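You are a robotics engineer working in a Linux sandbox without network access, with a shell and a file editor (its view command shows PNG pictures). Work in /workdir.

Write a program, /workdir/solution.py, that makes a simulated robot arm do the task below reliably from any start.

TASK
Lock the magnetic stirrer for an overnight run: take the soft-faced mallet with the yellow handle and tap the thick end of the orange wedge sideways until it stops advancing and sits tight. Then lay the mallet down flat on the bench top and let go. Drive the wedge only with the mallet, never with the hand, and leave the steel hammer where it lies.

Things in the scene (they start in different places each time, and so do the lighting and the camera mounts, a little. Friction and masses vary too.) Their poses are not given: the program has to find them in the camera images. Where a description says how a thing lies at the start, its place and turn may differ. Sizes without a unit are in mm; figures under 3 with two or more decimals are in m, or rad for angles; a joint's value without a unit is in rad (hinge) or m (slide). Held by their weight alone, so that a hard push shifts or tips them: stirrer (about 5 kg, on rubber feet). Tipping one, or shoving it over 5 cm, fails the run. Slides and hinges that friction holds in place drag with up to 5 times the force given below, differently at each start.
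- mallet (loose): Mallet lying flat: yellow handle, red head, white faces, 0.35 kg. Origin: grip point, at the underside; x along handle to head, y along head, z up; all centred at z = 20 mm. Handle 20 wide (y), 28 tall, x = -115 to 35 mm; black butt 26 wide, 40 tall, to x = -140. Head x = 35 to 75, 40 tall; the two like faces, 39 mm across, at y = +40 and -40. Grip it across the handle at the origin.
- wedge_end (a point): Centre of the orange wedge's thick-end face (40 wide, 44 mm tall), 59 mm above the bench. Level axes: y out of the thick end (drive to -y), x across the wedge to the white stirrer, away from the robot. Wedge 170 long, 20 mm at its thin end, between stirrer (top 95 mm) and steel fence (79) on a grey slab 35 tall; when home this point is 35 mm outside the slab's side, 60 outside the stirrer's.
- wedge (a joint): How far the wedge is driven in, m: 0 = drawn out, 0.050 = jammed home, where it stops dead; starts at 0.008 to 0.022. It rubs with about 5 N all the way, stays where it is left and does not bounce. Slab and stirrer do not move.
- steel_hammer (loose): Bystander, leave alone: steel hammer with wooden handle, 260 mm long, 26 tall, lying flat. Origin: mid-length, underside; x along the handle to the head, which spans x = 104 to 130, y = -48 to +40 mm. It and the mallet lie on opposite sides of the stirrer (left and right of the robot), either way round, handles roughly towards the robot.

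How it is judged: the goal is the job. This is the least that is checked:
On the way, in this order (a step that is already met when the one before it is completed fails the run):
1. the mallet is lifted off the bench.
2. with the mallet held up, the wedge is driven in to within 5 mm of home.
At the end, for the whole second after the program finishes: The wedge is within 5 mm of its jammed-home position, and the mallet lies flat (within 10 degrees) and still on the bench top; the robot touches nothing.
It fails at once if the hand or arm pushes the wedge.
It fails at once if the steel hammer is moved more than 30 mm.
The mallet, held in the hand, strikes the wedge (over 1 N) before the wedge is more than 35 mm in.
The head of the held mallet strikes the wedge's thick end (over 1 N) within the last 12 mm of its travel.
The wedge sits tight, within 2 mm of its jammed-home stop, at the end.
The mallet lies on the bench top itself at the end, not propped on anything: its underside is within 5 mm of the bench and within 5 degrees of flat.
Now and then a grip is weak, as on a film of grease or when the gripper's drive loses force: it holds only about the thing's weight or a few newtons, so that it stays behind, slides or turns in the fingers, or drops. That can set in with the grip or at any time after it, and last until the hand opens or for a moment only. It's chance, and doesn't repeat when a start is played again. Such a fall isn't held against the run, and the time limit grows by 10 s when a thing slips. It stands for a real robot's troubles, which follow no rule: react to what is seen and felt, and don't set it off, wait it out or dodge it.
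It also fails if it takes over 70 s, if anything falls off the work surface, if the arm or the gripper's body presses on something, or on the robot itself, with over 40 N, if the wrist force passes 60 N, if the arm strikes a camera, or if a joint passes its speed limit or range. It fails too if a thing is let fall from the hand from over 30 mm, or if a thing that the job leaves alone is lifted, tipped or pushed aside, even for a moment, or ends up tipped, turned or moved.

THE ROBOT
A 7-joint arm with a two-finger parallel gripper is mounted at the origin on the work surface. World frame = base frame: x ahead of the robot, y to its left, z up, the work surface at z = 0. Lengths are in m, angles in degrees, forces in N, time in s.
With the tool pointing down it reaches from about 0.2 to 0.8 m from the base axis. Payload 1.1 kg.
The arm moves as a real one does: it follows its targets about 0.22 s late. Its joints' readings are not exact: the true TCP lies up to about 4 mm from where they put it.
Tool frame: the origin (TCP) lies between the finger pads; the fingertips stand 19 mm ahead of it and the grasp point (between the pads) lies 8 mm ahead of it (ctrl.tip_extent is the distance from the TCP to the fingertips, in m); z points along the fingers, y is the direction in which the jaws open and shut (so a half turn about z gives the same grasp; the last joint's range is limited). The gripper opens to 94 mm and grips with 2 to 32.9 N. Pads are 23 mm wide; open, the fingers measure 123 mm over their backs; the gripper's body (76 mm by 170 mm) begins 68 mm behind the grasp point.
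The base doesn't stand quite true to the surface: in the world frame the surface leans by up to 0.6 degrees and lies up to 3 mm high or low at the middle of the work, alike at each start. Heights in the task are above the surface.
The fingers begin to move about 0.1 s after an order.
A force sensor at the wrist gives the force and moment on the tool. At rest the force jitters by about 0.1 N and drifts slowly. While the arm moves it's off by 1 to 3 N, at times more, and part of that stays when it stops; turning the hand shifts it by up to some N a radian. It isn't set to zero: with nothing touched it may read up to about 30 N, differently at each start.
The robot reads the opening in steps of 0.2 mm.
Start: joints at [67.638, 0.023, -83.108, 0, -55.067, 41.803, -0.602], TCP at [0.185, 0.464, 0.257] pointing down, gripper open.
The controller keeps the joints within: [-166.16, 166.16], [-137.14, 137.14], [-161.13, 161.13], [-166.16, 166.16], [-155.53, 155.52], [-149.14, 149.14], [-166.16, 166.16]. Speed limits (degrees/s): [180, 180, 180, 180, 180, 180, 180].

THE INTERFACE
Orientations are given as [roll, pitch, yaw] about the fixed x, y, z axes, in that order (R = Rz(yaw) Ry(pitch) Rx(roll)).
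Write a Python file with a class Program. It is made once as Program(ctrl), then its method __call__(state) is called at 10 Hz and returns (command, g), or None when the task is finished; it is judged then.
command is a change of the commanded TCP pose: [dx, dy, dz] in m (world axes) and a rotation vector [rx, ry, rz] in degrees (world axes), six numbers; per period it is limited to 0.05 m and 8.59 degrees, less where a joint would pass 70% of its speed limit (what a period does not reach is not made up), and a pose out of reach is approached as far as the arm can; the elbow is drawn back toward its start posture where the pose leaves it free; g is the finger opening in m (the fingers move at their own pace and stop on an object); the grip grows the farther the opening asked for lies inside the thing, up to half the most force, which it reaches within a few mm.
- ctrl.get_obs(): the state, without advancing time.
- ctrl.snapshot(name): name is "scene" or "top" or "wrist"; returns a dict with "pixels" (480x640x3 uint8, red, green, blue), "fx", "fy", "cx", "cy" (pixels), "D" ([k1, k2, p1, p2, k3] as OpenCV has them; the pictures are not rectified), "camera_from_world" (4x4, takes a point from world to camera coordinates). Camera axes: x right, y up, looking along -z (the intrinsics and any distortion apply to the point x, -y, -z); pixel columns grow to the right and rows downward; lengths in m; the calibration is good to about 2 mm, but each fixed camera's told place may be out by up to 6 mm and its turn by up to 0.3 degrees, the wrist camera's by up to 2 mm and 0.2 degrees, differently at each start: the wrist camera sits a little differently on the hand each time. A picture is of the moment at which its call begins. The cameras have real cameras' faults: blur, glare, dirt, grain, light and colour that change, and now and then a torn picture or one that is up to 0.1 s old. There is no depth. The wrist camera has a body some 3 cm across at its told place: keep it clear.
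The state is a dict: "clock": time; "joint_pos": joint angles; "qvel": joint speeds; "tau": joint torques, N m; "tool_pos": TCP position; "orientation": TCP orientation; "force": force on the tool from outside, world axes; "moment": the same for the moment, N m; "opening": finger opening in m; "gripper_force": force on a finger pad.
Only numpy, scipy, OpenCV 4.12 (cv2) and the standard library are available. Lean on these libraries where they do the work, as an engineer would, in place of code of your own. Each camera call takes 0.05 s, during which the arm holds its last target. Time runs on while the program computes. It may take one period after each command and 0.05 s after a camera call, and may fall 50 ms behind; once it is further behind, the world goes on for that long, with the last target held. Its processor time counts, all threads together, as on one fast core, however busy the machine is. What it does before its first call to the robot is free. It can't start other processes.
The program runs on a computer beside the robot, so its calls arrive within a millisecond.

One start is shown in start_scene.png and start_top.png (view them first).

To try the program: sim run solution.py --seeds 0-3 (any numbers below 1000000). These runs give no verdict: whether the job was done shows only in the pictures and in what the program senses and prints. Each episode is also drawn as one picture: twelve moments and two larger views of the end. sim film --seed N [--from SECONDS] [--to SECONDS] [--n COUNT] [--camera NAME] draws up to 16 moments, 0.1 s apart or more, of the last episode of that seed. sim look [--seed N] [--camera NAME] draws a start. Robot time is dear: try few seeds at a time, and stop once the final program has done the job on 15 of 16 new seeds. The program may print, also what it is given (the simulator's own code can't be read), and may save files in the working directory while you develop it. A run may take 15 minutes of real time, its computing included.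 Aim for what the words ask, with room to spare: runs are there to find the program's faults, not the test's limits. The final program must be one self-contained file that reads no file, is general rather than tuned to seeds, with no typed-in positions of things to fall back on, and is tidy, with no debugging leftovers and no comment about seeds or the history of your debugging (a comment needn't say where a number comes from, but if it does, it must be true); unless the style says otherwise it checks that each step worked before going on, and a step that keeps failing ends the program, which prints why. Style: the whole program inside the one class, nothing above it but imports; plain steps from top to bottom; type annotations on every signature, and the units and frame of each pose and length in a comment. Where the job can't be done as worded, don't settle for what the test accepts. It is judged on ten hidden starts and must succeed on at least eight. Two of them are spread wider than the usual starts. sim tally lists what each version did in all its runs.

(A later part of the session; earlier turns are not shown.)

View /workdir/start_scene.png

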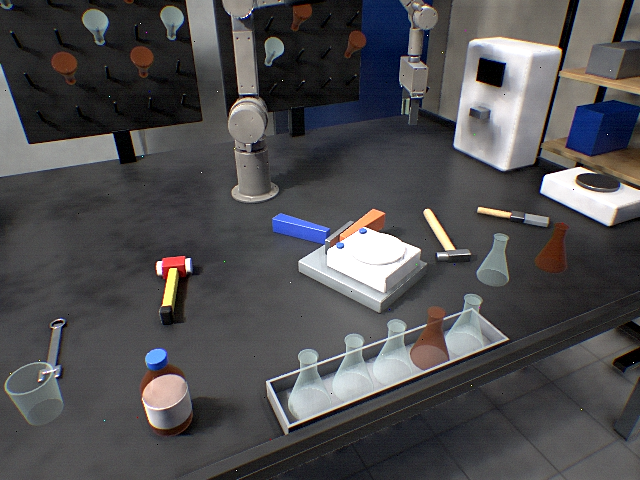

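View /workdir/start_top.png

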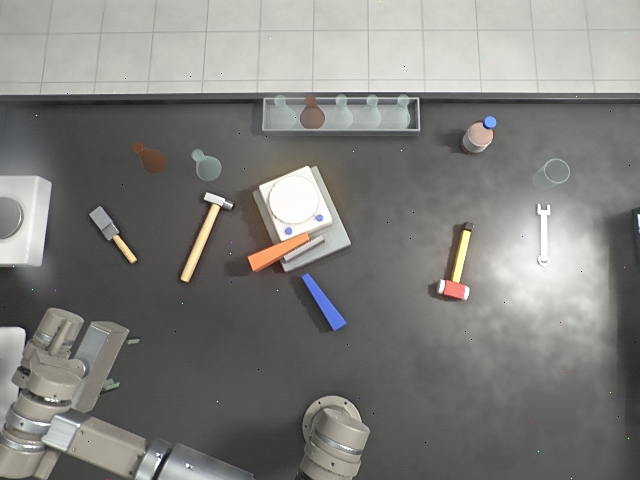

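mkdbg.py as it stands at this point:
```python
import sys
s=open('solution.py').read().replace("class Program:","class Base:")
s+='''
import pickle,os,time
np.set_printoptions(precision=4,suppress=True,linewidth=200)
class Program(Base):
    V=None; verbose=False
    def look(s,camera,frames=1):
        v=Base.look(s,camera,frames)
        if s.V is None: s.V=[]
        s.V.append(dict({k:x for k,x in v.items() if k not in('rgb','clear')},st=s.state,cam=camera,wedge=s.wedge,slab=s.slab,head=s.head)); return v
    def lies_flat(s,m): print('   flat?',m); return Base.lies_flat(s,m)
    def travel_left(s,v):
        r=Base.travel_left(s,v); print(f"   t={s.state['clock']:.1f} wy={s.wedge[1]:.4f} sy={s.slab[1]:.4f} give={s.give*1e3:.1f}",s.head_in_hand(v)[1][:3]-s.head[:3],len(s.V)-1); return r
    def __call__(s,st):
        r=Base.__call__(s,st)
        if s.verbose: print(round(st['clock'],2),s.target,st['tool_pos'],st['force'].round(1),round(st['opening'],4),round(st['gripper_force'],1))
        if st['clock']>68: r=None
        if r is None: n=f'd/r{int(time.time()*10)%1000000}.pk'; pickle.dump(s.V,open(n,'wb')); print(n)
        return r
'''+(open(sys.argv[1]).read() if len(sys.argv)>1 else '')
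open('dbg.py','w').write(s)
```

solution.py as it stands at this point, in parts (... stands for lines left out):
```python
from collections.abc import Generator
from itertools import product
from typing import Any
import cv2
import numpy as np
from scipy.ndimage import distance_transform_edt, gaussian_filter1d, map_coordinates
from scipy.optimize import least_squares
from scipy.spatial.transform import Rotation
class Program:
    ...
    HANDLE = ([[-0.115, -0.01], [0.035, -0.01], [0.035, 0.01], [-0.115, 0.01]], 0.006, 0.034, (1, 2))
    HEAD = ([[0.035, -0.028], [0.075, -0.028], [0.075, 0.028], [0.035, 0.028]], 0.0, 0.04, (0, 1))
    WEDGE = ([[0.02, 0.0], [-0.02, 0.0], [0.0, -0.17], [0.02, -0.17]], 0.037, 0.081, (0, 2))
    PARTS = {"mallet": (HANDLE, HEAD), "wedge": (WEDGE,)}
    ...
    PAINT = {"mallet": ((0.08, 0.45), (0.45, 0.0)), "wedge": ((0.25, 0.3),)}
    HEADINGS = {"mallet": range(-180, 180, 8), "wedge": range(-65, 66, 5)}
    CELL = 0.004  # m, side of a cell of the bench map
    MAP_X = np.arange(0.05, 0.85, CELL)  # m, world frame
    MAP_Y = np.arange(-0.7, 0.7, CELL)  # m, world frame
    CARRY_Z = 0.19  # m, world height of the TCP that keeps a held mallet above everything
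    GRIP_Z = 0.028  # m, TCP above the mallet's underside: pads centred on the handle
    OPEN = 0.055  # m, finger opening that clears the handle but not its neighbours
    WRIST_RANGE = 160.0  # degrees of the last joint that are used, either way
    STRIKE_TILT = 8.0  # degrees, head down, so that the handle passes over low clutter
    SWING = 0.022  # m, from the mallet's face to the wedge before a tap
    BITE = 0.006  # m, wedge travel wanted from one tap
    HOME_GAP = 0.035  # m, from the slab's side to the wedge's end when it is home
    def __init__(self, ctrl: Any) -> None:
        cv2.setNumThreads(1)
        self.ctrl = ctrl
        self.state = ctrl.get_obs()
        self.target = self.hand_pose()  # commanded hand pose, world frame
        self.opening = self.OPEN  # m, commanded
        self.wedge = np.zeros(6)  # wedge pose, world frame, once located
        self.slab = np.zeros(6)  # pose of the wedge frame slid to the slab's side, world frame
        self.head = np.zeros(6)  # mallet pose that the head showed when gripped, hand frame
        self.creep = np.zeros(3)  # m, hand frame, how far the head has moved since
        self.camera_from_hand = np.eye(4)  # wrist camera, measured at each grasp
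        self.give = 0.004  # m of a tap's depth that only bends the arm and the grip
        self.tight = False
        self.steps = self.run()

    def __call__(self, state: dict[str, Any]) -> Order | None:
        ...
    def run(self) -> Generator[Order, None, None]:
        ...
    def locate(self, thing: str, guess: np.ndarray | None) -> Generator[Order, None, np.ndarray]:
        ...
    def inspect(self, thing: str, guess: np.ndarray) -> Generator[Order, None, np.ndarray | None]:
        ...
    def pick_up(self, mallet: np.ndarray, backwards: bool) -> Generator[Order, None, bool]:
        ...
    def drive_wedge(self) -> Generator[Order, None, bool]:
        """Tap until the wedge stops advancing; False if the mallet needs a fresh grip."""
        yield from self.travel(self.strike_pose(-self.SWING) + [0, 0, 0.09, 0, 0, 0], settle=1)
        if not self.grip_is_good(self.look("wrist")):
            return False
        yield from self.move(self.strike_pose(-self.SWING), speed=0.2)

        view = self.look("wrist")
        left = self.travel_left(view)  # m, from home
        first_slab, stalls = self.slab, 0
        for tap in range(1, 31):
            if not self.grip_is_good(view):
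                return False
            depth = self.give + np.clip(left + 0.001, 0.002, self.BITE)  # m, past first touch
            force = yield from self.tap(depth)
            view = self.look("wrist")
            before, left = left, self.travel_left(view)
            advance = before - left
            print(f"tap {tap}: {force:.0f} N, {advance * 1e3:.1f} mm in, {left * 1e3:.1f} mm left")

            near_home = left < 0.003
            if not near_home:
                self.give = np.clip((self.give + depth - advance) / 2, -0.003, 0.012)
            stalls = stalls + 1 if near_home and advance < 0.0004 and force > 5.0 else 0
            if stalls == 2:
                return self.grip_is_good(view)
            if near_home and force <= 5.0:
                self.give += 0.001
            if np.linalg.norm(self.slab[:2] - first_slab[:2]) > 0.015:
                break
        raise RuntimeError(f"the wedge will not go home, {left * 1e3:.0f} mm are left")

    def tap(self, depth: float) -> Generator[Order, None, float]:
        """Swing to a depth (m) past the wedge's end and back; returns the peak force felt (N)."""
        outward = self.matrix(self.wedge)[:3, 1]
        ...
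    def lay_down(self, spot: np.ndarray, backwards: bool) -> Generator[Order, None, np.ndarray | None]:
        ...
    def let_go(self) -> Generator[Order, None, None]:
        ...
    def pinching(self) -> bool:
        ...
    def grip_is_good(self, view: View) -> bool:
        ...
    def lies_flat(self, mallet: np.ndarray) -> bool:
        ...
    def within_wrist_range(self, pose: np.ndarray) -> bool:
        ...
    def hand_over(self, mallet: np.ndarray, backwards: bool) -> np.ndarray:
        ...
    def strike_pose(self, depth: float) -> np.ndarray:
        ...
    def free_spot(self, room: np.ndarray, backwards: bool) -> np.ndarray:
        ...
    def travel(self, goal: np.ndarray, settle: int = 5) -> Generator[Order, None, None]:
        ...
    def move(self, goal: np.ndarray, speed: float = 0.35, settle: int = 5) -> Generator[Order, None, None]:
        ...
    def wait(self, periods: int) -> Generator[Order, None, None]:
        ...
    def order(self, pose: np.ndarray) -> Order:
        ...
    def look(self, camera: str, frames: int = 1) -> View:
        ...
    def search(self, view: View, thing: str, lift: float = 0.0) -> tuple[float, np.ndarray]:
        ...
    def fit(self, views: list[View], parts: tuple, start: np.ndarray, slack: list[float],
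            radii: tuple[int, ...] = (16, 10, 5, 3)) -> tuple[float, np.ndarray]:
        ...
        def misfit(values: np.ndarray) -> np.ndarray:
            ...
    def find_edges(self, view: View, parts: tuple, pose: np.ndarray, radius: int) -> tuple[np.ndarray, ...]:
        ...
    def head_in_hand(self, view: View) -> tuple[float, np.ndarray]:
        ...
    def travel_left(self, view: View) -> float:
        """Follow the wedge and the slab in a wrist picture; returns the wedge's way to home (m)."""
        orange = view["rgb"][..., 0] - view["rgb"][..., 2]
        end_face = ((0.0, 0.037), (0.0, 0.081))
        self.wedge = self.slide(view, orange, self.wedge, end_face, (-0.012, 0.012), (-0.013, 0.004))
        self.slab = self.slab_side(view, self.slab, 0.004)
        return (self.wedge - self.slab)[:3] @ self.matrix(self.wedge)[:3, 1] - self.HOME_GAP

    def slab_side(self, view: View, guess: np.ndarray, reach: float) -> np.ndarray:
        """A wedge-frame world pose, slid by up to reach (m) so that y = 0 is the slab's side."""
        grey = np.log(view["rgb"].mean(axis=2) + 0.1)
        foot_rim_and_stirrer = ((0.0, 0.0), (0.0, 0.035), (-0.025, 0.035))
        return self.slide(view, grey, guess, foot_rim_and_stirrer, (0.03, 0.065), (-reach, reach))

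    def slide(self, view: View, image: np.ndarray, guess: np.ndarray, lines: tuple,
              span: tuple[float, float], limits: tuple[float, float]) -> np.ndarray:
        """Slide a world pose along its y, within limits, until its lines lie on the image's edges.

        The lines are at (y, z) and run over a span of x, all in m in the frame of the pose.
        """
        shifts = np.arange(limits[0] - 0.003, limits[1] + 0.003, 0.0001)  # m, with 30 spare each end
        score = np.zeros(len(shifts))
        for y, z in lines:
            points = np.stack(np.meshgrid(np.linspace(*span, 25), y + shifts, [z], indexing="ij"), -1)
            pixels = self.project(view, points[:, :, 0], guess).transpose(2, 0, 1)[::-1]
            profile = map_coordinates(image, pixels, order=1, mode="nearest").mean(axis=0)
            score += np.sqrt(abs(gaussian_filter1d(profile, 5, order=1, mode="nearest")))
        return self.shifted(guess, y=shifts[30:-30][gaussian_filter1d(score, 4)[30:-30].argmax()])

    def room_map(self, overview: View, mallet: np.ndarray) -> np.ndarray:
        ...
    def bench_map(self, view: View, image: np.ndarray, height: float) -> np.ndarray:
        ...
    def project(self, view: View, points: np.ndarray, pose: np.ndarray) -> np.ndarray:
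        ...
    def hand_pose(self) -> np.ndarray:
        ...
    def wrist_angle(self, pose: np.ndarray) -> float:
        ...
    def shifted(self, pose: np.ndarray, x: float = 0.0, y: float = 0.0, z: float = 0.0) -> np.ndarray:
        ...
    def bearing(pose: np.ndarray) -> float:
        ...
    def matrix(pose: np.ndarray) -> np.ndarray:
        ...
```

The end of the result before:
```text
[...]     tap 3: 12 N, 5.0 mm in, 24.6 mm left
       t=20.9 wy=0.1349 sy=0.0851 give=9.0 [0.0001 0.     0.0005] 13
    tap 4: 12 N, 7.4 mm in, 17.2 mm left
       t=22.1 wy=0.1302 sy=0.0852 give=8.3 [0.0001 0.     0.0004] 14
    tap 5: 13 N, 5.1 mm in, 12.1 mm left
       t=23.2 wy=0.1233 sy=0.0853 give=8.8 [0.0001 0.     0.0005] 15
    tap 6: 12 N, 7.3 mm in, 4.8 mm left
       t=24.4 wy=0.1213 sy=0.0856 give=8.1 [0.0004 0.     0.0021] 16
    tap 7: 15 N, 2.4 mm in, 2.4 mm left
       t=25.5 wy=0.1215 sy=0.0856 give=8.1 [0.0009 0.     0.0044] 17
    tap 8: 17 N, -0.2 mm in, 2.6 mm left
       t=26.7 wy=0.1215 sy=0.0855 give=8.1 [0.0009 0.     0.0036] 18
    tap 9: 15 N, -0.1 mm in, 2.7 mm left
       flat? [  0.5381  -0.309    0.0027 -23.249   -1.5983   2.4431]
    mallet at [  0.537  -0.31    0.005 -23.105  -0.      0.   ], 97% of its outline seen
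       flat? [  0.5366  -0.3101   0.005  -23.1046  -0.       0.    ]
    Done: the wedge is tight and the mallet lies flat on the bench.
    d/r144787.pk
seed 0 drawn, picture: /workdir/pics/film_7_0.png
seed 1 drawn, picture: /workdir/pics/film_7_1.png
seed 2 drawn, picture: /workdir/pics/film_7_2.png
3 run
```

```bash
cd /workdir; cat > t4.py <<'E'
import pickle,sys,numpy as np,cv2
from solution import Program
class C:
    def get_obs(s): return s.v['st']
    def snapshot(s,n): return s.v
rows=[]
for a in sys.argv[1:]:
    f,i=a.split(':'); i=int(i); V=pickle.load(open(f'd/{f}.pk','rb')); c=C(); c.v=V[i]; P=Program(c); v=P.look('wrist')
    W,S=V[i+1]['wedge'],V[i+1]['slab']; K=4; x0,y0=340,70
    im=cv2.resize(V[i]['pixels'][y0:y0+190,x0:x0+220,::-1],None,fx=K,fy=K,interpolation=cv2.INTER_CUBIC)
    im=(255*(im/255)**.7).astype(np.uint8)
    for pose,ls,sp in ((W,((0,.037),(0,.081)),(-.012,.012)),(S,((0,0),(0,.035),(-.025,.035),(-.025,.095)),(.03,.045))):
        for y,z in ls:
            p=(P.project(v,np.array([[sp[0],y,z],[sp[1],y,z]]),pose)-[x0,y0]+.5)*K
            cv2.line(im,*[tuple(q.astype(int).tolist()) for q in p],(0,255,0),1)
    rows.append(im)
cv2.imwrite('m.png',np.vstack([np.hstack(rows[i:i+2]) for i in range(0,len(rows),2)]))
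E
python3 t4.py r145102:9 r145102:17 r144808:18 r144787:17
```

View /workdir/m.png

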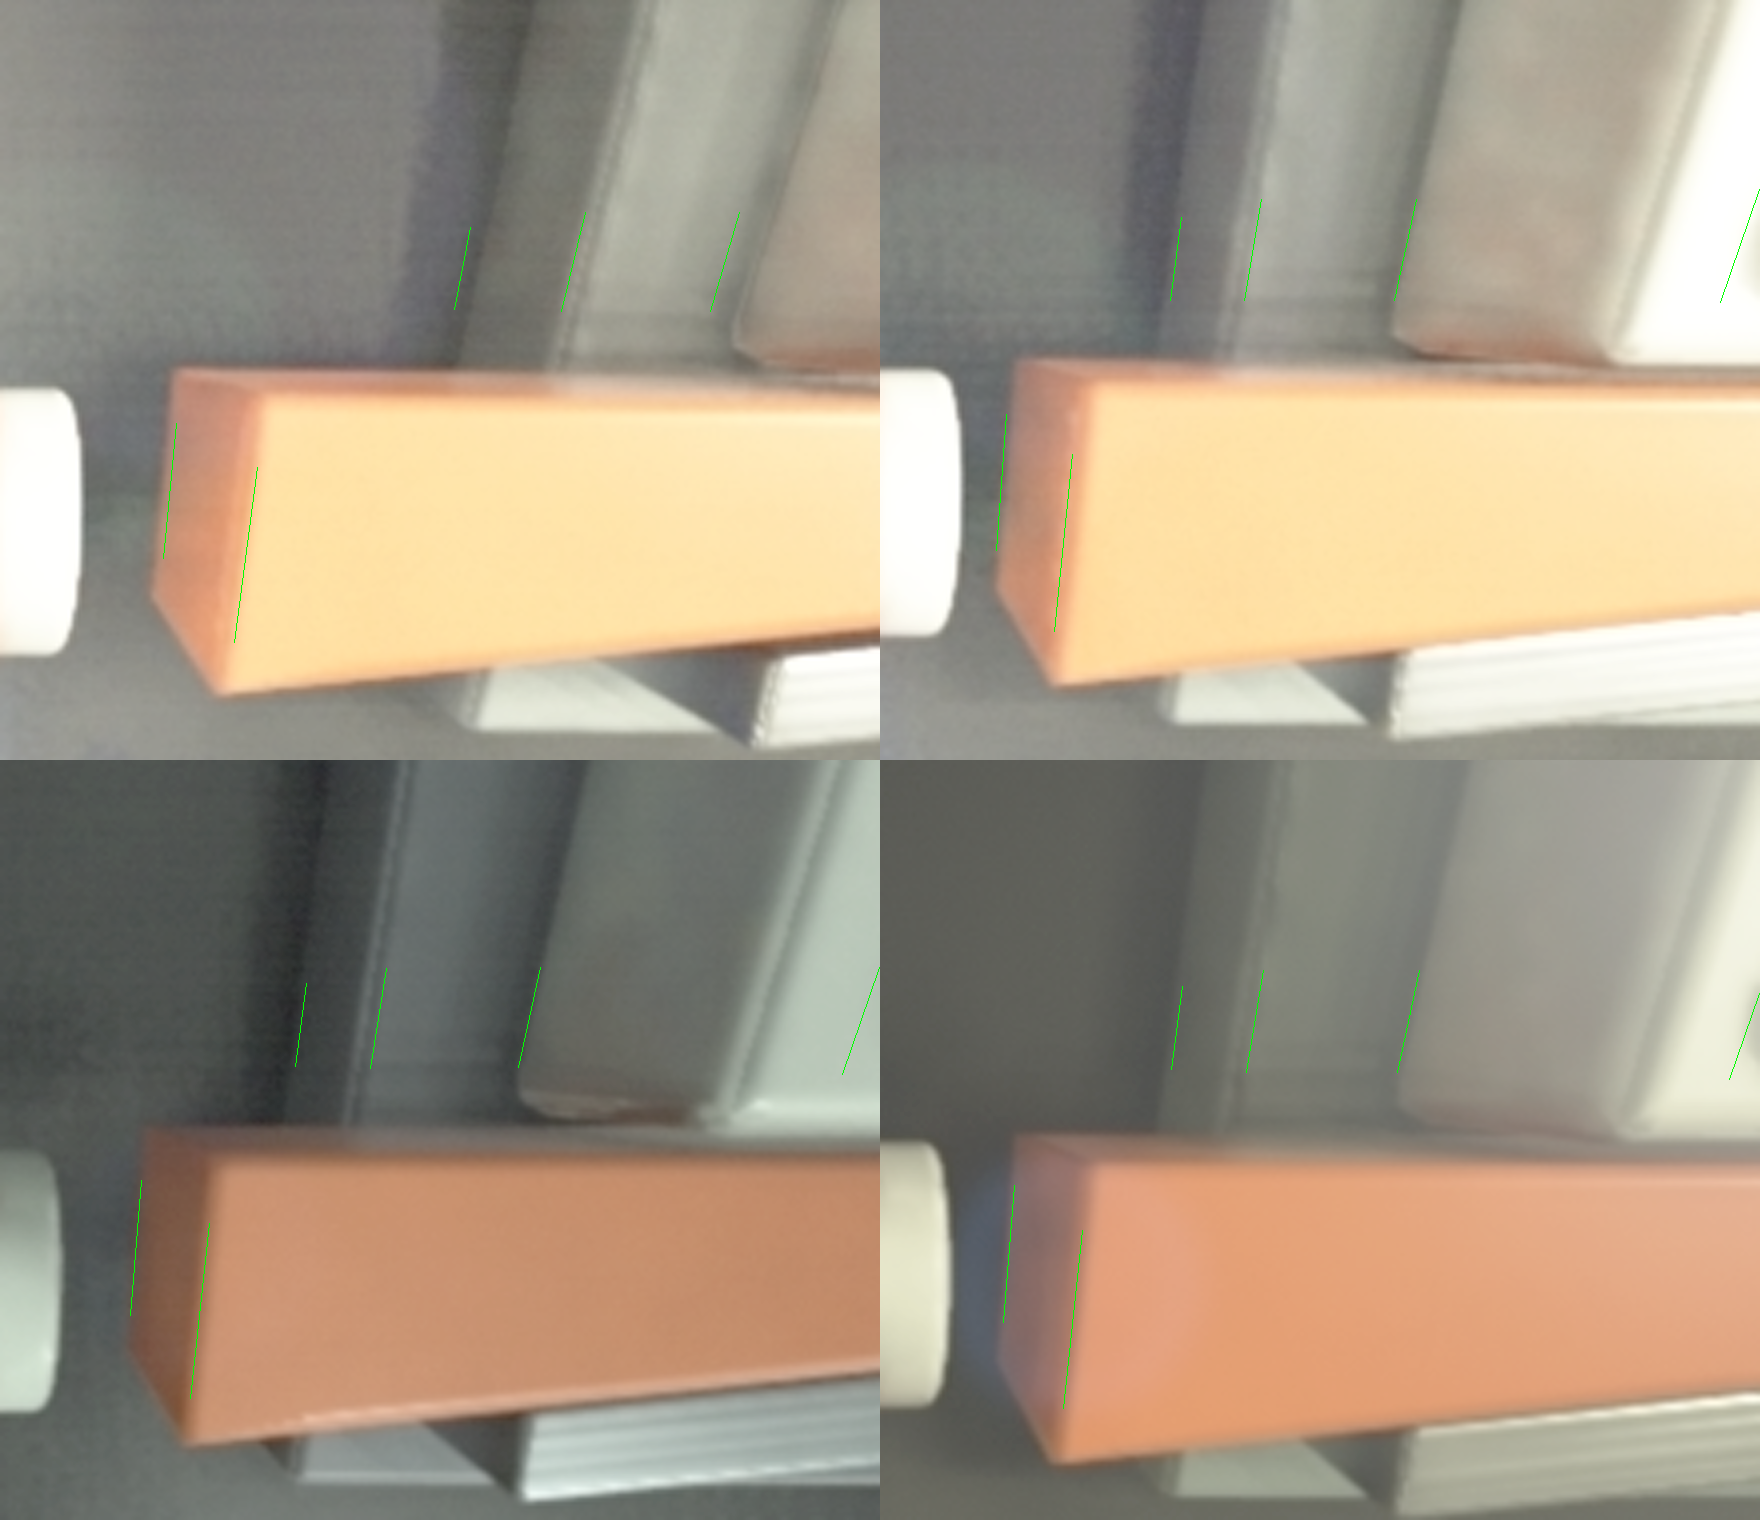

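```bash
cd /workdir; python3 - <<'E'
s=open('solution.py').read()
s=s.replace('''        foot_rim_and_stirrer = ((0.0, 0.0), (0.0, 0.035), (-0.025, 0.035))
        return self.slide(view, grey, guess, foot_rim_and_stirrer, (0.03, 0.065), (-reach, reach))''','''        lines = ((0.0, 0.0), (0.0, 0.035), (-0.028, 0.035))  # slab's foot and rim, stirrer's rounded foot
        return self.slide(view, grey, guess, lines, (0.03, 0.065), (-reach, reach))''')
s=s.replace('''            score += np.sqrt(abs(gaussian_filter1d(profile, 5, order=1, mode="nearest")))''','''            rise = -gaussian_filter1d(profile, 7, order=1, mode="nearest")  # going towards -y
            score += np.sqrt(np.maximum(rise, -0.2 * rise))''')
a=s.index("        first_slab, stalls = self.slab, 0"); b=s.index("    def tap(")
s=s[:a]+'''        first_slab, stalls = self.slab, 0
        for tap in range(1, 31):
            if not self.grip_is_good(view):
                return False
            bite = np.clip(left + 0.001, 0.0025, self.BITE)  # m
            force = yield from self.tap(self.give + bite)
            view = self.look("wrist")
            before, left = left, self.travel_left(view)
            advance = before - left
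            print(f"tap {tap}: {force:.0f} N, {advance * 1e3:.1f} mm in, {left * 1e3:.1f} mm left")

            if advance > 0.001 and left > 0.004:
                self.drag.append(force)
            # A blow proves the stop if it is harder than those that moved the wedge.
            hard = force > 5.0 and (left < 0.001 or force > np.median(self.drag or [0]) + 2.0)
            stalled = hard and advance < 0.0005 and left < 0.005
            stalls = stalls + 1 if stalled else 0
            if stalls == 2:
                return self.grip_is_good(view)
            if left > 0.004 or not hard:
                self.give = np.clip(self.give + 0.4 * np.clip(bite - advance, -0.004, 0.004), 0, 0.014)
            if np.linalg.norm(self.slab[:2] - first_slab[:2]) > 0.015:
                break
        raise RuntimeError(f"the wedge will not go home, {left * 1e3:.0f} mm are left")

'''+s[b:]
s=s.replace("self.give = 0.004 ","self.give = 0.006 ").replace('''        self.tight = False
''','''        self.drag: list[float] = []  # N, felt in the taps that moved the wedge
        self.tight = False
''',1)
open('solution.py','w').write(s)
E
cat > t5.py <<'E'
import pickle,sys,numpy as np,cv2
from solution import Program
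class C:
    def get_obs(s): return s.v['st']
    def snapshot(s,n): return s.v
for f,r in (('r145102',[*range(9,24),*range(31,36)]),('r144808',range(9,20)),('r144787',range(9,19))):
    V=pickle.load(open(f'd/{f}.pk','rb')); c=C(); c.v=V[0]; P=Program(c); P.wedge=V[3]['wedge']; c.v=V[3]
    P.slab=P.slab_side(P.look('wrist'),P.shifted(P.wedge,y=-.07),.013); o=[(round(P.slab[1]*1e3,1))]
    for i in r:
        c.v=V[i]; l=P.travel_left(P.look('wrist')); o.append(f"{l*1e3:.1f}({P.wedge[1]*1e3:.1f},{P.slab[1]*1e3:.1f})")
    print(*o)
E
python3 t5.py
```

```text
-3.5 34.5(63.6,-5.9) 29.4(58.7,-5.7) 24.2(53.7,-5.5) 19.3(48.9,-5.4) 13.3(42.9,-5.4) 6.8(36.6,-5.2) 1.9(32.7,-4.2) 2.3(32.8,-4.5) 2.0(32.8,-4.2) 2.4(32.7,-4.7) 2.2(32.6,-4.6) 2.2(32.6,-4.6) 2.2(32.7,-4.5) 2.0(32.5,-4.5) 1.6(32.5,-4.1) 3.0(32.8,-5.2) 1.9(31.2,-5.7) 1.6(31.0,-5.6) 1.7(31.1,-5.6) 1.9(31.0,-5.9)
82.2 39.6(153.2,80.4) 38.1(151.8,80.4) 34.2(148.0,80.4) 30.6(144.5,80.4) 24.5(138.5,80.4) 19.5(133.8,80.5) 12.8(127.2,80.5) 5.6(122.1,82.5) -0.2(116.5,82.5) -0.2(116.4,82.4) -0.3(116.4,82.5)
88.0 36.2(153.4,85.5) 34.2(151.8,85.8) 28.7(146.6,85.8) 23.8(142.0,85.9) 16.1(134.9,86.2) 11.1(130.3,86.3) 3.5(123.4,86.7) 0.9(121.3,87.1) 0.9(121.5,87.2) 1.2(121.5,87.0)
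```

```bash
cd /workdir; python3 - <<'E'
s=open('solution.py').read()
s=s.replace('''        orange = view["rgb"][..., 0] - view["rgb"][..., 2]
        end_face = ((0.0, 0.037), (0.0, 0.081))
        self.wedge = self.slide(view, orange, self.wedge, end_face, (-0.012, 0.012), (-0.013, 0.004))''','''        red, _, blue = cv2.split(view["rgb"])
        orange = (red - blue) / (red + blue + 0.05)  # much the same on lit and shaded faces
        lower_edge = ((0.0, 0.037),)
        self.wedge = self.slide(view, orange, self.wedge, lower_edge, (-0.012, 0.012), (-0.011, 0.004))''')
s=s.replace("advance < 0.0005 and left < 0.005","advance < 0.0005 and left < 0.007")
open('solution.py','w').write(s)
E
python3 t5.py; python3 mkdbg.py; sim run dbg.py --seeds 7,11,21,6 | grep -v "t=.*wy"
```

```text
-3.5 34.0(63.1,-5.9) 29.0(58.3,-5.7) 23.7(53.2,-5.5) 19.0(48.6,-5.4) 13.0(42.6,-5.4) 6.5(36.3,-5.2) 1.5(32.3,-4.2) 1.9(32.4,-4.5) 1.6(32.4,-4.2) 2.0(32.3,-4.7) 1.9(32.3,-4.6) 1.8(32.2,-4.6) 2.2(32.7,-4.5) 1.8(32.3,-4.5) 1.5(32.4,-4.1) 2.5(32.3,-5.2) 1.6(30.9,-5.7) 1.3(30.7,-5.6) 1.4(30.8,-5.6) 1.7(30.8,-5.9)
82.2 39.7(153.3,80.4) 38.2(151.9,80.4) 34.3(148.1,80.4) 30.7(144.6,80.4) 24.5(138.5,80.4) 19.5(133.8,80.5) 12.7(127.1,80.5) 5.7(122.2,82.5) -0.1(116.6,82.5) -0.1(116.5,82.4) -0.2(116.5,82.5)
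88.0 37.2(154.4,85.5) 34.9(152.5,85.8) 29.5(147.3,85.8) 24.5(142.7,85.9) 17.0(135.8,86.2) 11.9(131.0,86.3) 4.5(124.3,86.7) 1.7(122.1,87.1) 1.6(122.1,87.2) 1.8(122.1,87.0)
seed 7: ran (57.05 s, 0.5 s of it while the program computed)
  peaks (forces smoothed over 0.04 s; joint_speed as a share of its limit): {'wrist_N': 17.83, 'joint_speed': 0.44}
  printed:
    wedge at [0.554 0.265 0.005 4.232 0.    0.   ], 100% of its outline seen
       flat? [  0.3717  -0.4221   0.0047 139.195    0.006   -4.4826]
    mallet at [  0.37   -0.424   0.006 139.25    0.     -0.   ], 95% of its outline seen
       flat? [   0.3637   -0.4243    0.0055 -154.3276   -0.2161    9.0911]
    mallet at [   0.362   -0.42     0.006 -154.57    -0.       0.   ], 95% of its outline seen
       flat? [   0.3623   -0.4204    0.0058 -154.5695   -0.        0.    ]
    tap 1: 12 N, 3.4 mm in, 37.7 mm left
    tap 2: 12 N, 1.9 mm in, 35.8 mm left
    tap 3: 12 N, 5.0 mm in, 30.8 mm left
    tap 4: 12 N, 3.3 mm in, 27.5 mm left
    tap 5: 12 N, 6.1 mm in, 21.4 mm left
    tap 6: 13 N, 4.5 mm in, 16.9 mm left
    tap 7: 14 N, 6.8 mm in, 10.1 mm left
    tap 8: 12 N, 5.1 mm in, 5.0 mm left
    tap 9: 16 N, 2.7 mm in, 2.3 mm left
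    tap 10: 15 N, 0.1 mm in, 2.2 mm left
    tap 11: 16 N, 0.1 mm in, 2.1 mm left
       flat? [   0.3627   -0.4263    0.0045 -154.0248   -0.3242    9.6457]
    mallet at [   0.361   -0.422    0.004 -154.254   -0.       0.   ], 99% of its outline seen
       flat? [   0.3611   -0.4222    0.0043 -154.2535   -0.        0.    ]
    Done: the wedge is tight and the mallet lies flat on the bench.
    d/r146150.pk
seed 11: ran (45.27 s, 1.22 s of it while the program computed)
  peaks (forces smoothed over 0.04 s; joint_speed as a share of its limit): {'wrist_N': 19.66, 'joint_speed': 0.46}
  printed:
    wedge at [  0.507   0.072   0.005 -32.105   0.      0.   ], 100% of its outline seen
       flat? [  0.4419   0.436   -0.0031 -73.2548  -0.73     3.9635]
    mallet at [  0.44    0.436  -0.002 -73.451  -0.      0.   ], 95% of its outline seen
       flat? [  0.4397   0.4359  -0.0015 -73.4509  -0.       0.    ]
    tap 1: 12 N, 3.6 mm in, 39.9 mm left
    tap 2: 12 N, 4.1 mm in, 35.8 mm left
    tap 3: 13 N, 3.2 mm in, 32.6 mm left
    tap 4: 13 N, 5.9 mm in, 26.7 mm left
    tap 5: 12 N, 4.2 mm in, 22.5 mm left
    tap 6: 13 N, 6.7 mm in, 15.8 mm left
    tap 7: 12 N, 5.1 mm in, 10.7 mm left
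    tap 8: 13 N, 7.1 mm in, 3.6 mm left
    tap 9: 15 N, 2.3 mm in, 1.3 mm left
    tap 10: 17 N, 0.1 mm in, 1.2 mm left
    tap 11: 14 N, 0.0 mm in, 1.2 mm left
    tap 12: 18 N, 0.0 mm in, 1.2 mm left
    tap 13: 15 N, 0.1 mm in, 1.1 mm left
       flat? [  0.4417   0.4335  -0.0034 -73.3191  -1.609    3.3108]
    mallet at [  0.439   0.434  -0.001 -73.282  -0.      0.   ], 97% of its outline seen
       flat? [  0.4394   0.4339  -0.0007 -73.282   -0.       0.    ]
    Done: the wedge is tight and the mallet lies flat on the bench.
    d/r146087.pk
seed 21: ran (49.83 s, 0.47 s of it while the program computed)
  peaks (forces smoothed over 0.04 s; joint_speed as a share of its limit): {'wrist_N': 18.18, 'joint_speed': 0.46}
  printed:
    wedge at [0.487 0.233 0.004 5.333 0.    0.   ], 100% of its outline seen
       flat? [   0.5291    0.3376   -0.0036 -162.6491    1.1985   -4.3396]
    mallet at [   0.529    0.335   -0.    -162.391    0.      -0.   ], 96% of its outline seen
       flat? [  0.4026   0.3184   0.0008 -96.1994  -0.7409   5.8355]
    mallet at [  0.4     0.319   0.001 -96.498  -0.      0.   ], 99% of its outline seen
       flat? [  0.3997   0.3193   0.0015 -96.4976  -0.       0.    ]
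    tap 1: 13 N, 5.2 mm in, 32.0 mm left
    tap 2: 12 N, 3.2 mm in, 28.8 mm left
    tap 3: 12 N, 4.9 mm in, 23.9 mm left
    tap 4: 11 N, 4.6 mm in, 19.3 mm left
    tap 5: 13 N, 5.8 mm in, 13.5 mm left
    tap 6: 12 N, 4.9 mm in, 8.6 mm left
    tap 7: 13 N, 5.6 mm in, 3.0 mm left
    tap 8: 16 N, 0.0 mm in, 3.0 mm left
    tap 9: 17 N, 0.4 mm in, 2.6 mm left
       flat? [  0.4019   0.3178   0.0014 -95.975   -0.4866   5.7893]
    mallet at [  0.399   0.318   0.002 -96.36   -0.      0.   ], 99% of its outline seen
       flat? [  0.3991   0.3185   0.0019 -96.3598  -0.       0.    ]
    Done: the wedge is tight and the mallet lies flat on the bench.
    d/r146086.pk
seed 6: ran (38.13 s, 0.47 s of it while the program computed)
  peaks (forces smoothed over 0.04 s; joint_speed as a share of its limit): {'wrist_N': 16.85, 'joint_speed': 0.3}
  printed:
    wedge at [ 0.493  0.16   0.006 -1.062  0.     0.   ], 100% of its outline seen
       flat? [  0.5352  -0.4723   0.0094 -57.2575  -0.6794   8.4698]
    mallet at [  0.532  -0.474   0.01  -57.543  -0.      0.   ], 98% of its outline seen
       flat? [  0.5318  -0.4742   0.0097 -57.543   -0.       0.    ]
    tap 1: 11 N, 4.0 mm in, 27.0 mm left
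    tap 2: 12 N, 5.2 mm in, 21.8 mm left
    tap 3: 12 N, 4.4 mm in, 17.4 mm left
    tap 4: 12 N, 6.1 mm in, 11.3 mm left
    tap 5: 11 N, 6.2 mm in, 5.1 mm left
    tap 6: 15 N, 4.1 mm in, 1.0 mm left
    tap 7: 15 N, 0.0 mm in, 1.0 mm left
    tap 8: 16 N, -0.2 mm in, 1.2 mm left
       flat? [  0.5362  -0.4729   0.0084 -56.6482  -0.4879   8.3994]
    mallet at [  0.533  -0.475   0.009 -56.921  -0.      0.   ], 94% of its outline seen
       flat? [  0.5327  -0.4747   0.0088 -56.9214  -0.       0.    ]
    Done: the wedge is tight and the mallet lies flat on the bench.
    d/r146015.pk
seed 6 drawn, picture: /workdir/pics/film_11_6.png
seed 7 drawn, picture: /workdir/pics/film_11_7.png
seed 11 drawn, picture: /workdir/pics/film_11_11.png
seed 21 drawn, picture: /workdir/pics/film_11_21.png
4 run
```

View /workdir/pics/film_11_7.png

```bash
cd /workdir; sim tally; python3 t4.py r146150:-4 r146086:-4 r146087:-4 r146015:-4
```

View /workdir/m.png

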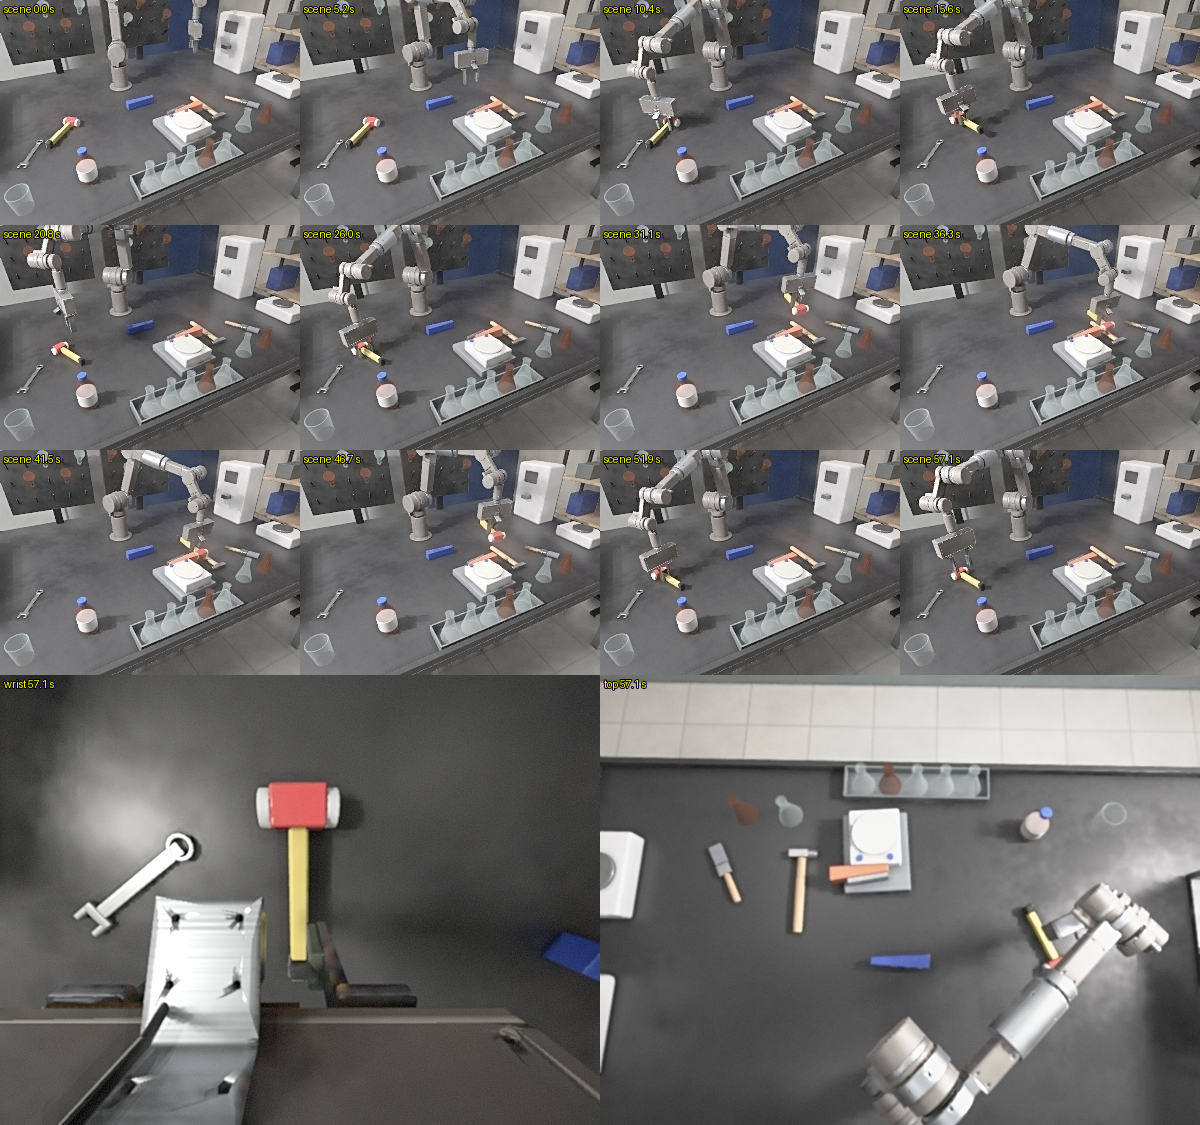

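```text
version 1, probe.py: 1 runs, on seeds 0; peak wrist force 1 N, highest fall 0 mm, largest shift of a thing to be left alone 0 mm
version 2, exp.py: 2 runs, on seeds 0,12; peak wrist force 24 N, highest fall 0 mm, largest shift of a thing to be left alone 0 mm
version 3, dbg.py: 1 runs, on seeds 0; peak wrist force 22 N, highest fall 0 mm, largest shift of a thing to be left alone 0 mm
version 4, dbg.py: 3 runs, on seeds 0-2; peak wrist force 23 N, highest fall 0 mm, largest shift of a thing to be left alone 0 mm
version 5, dbg.py: 4 runs, on seeds 6-7,11,21; peak wrist force 20 N, highest fall 0 mm, largest shift of a thing to be left alone 0 mm
The program as it stands hasn't run.
```

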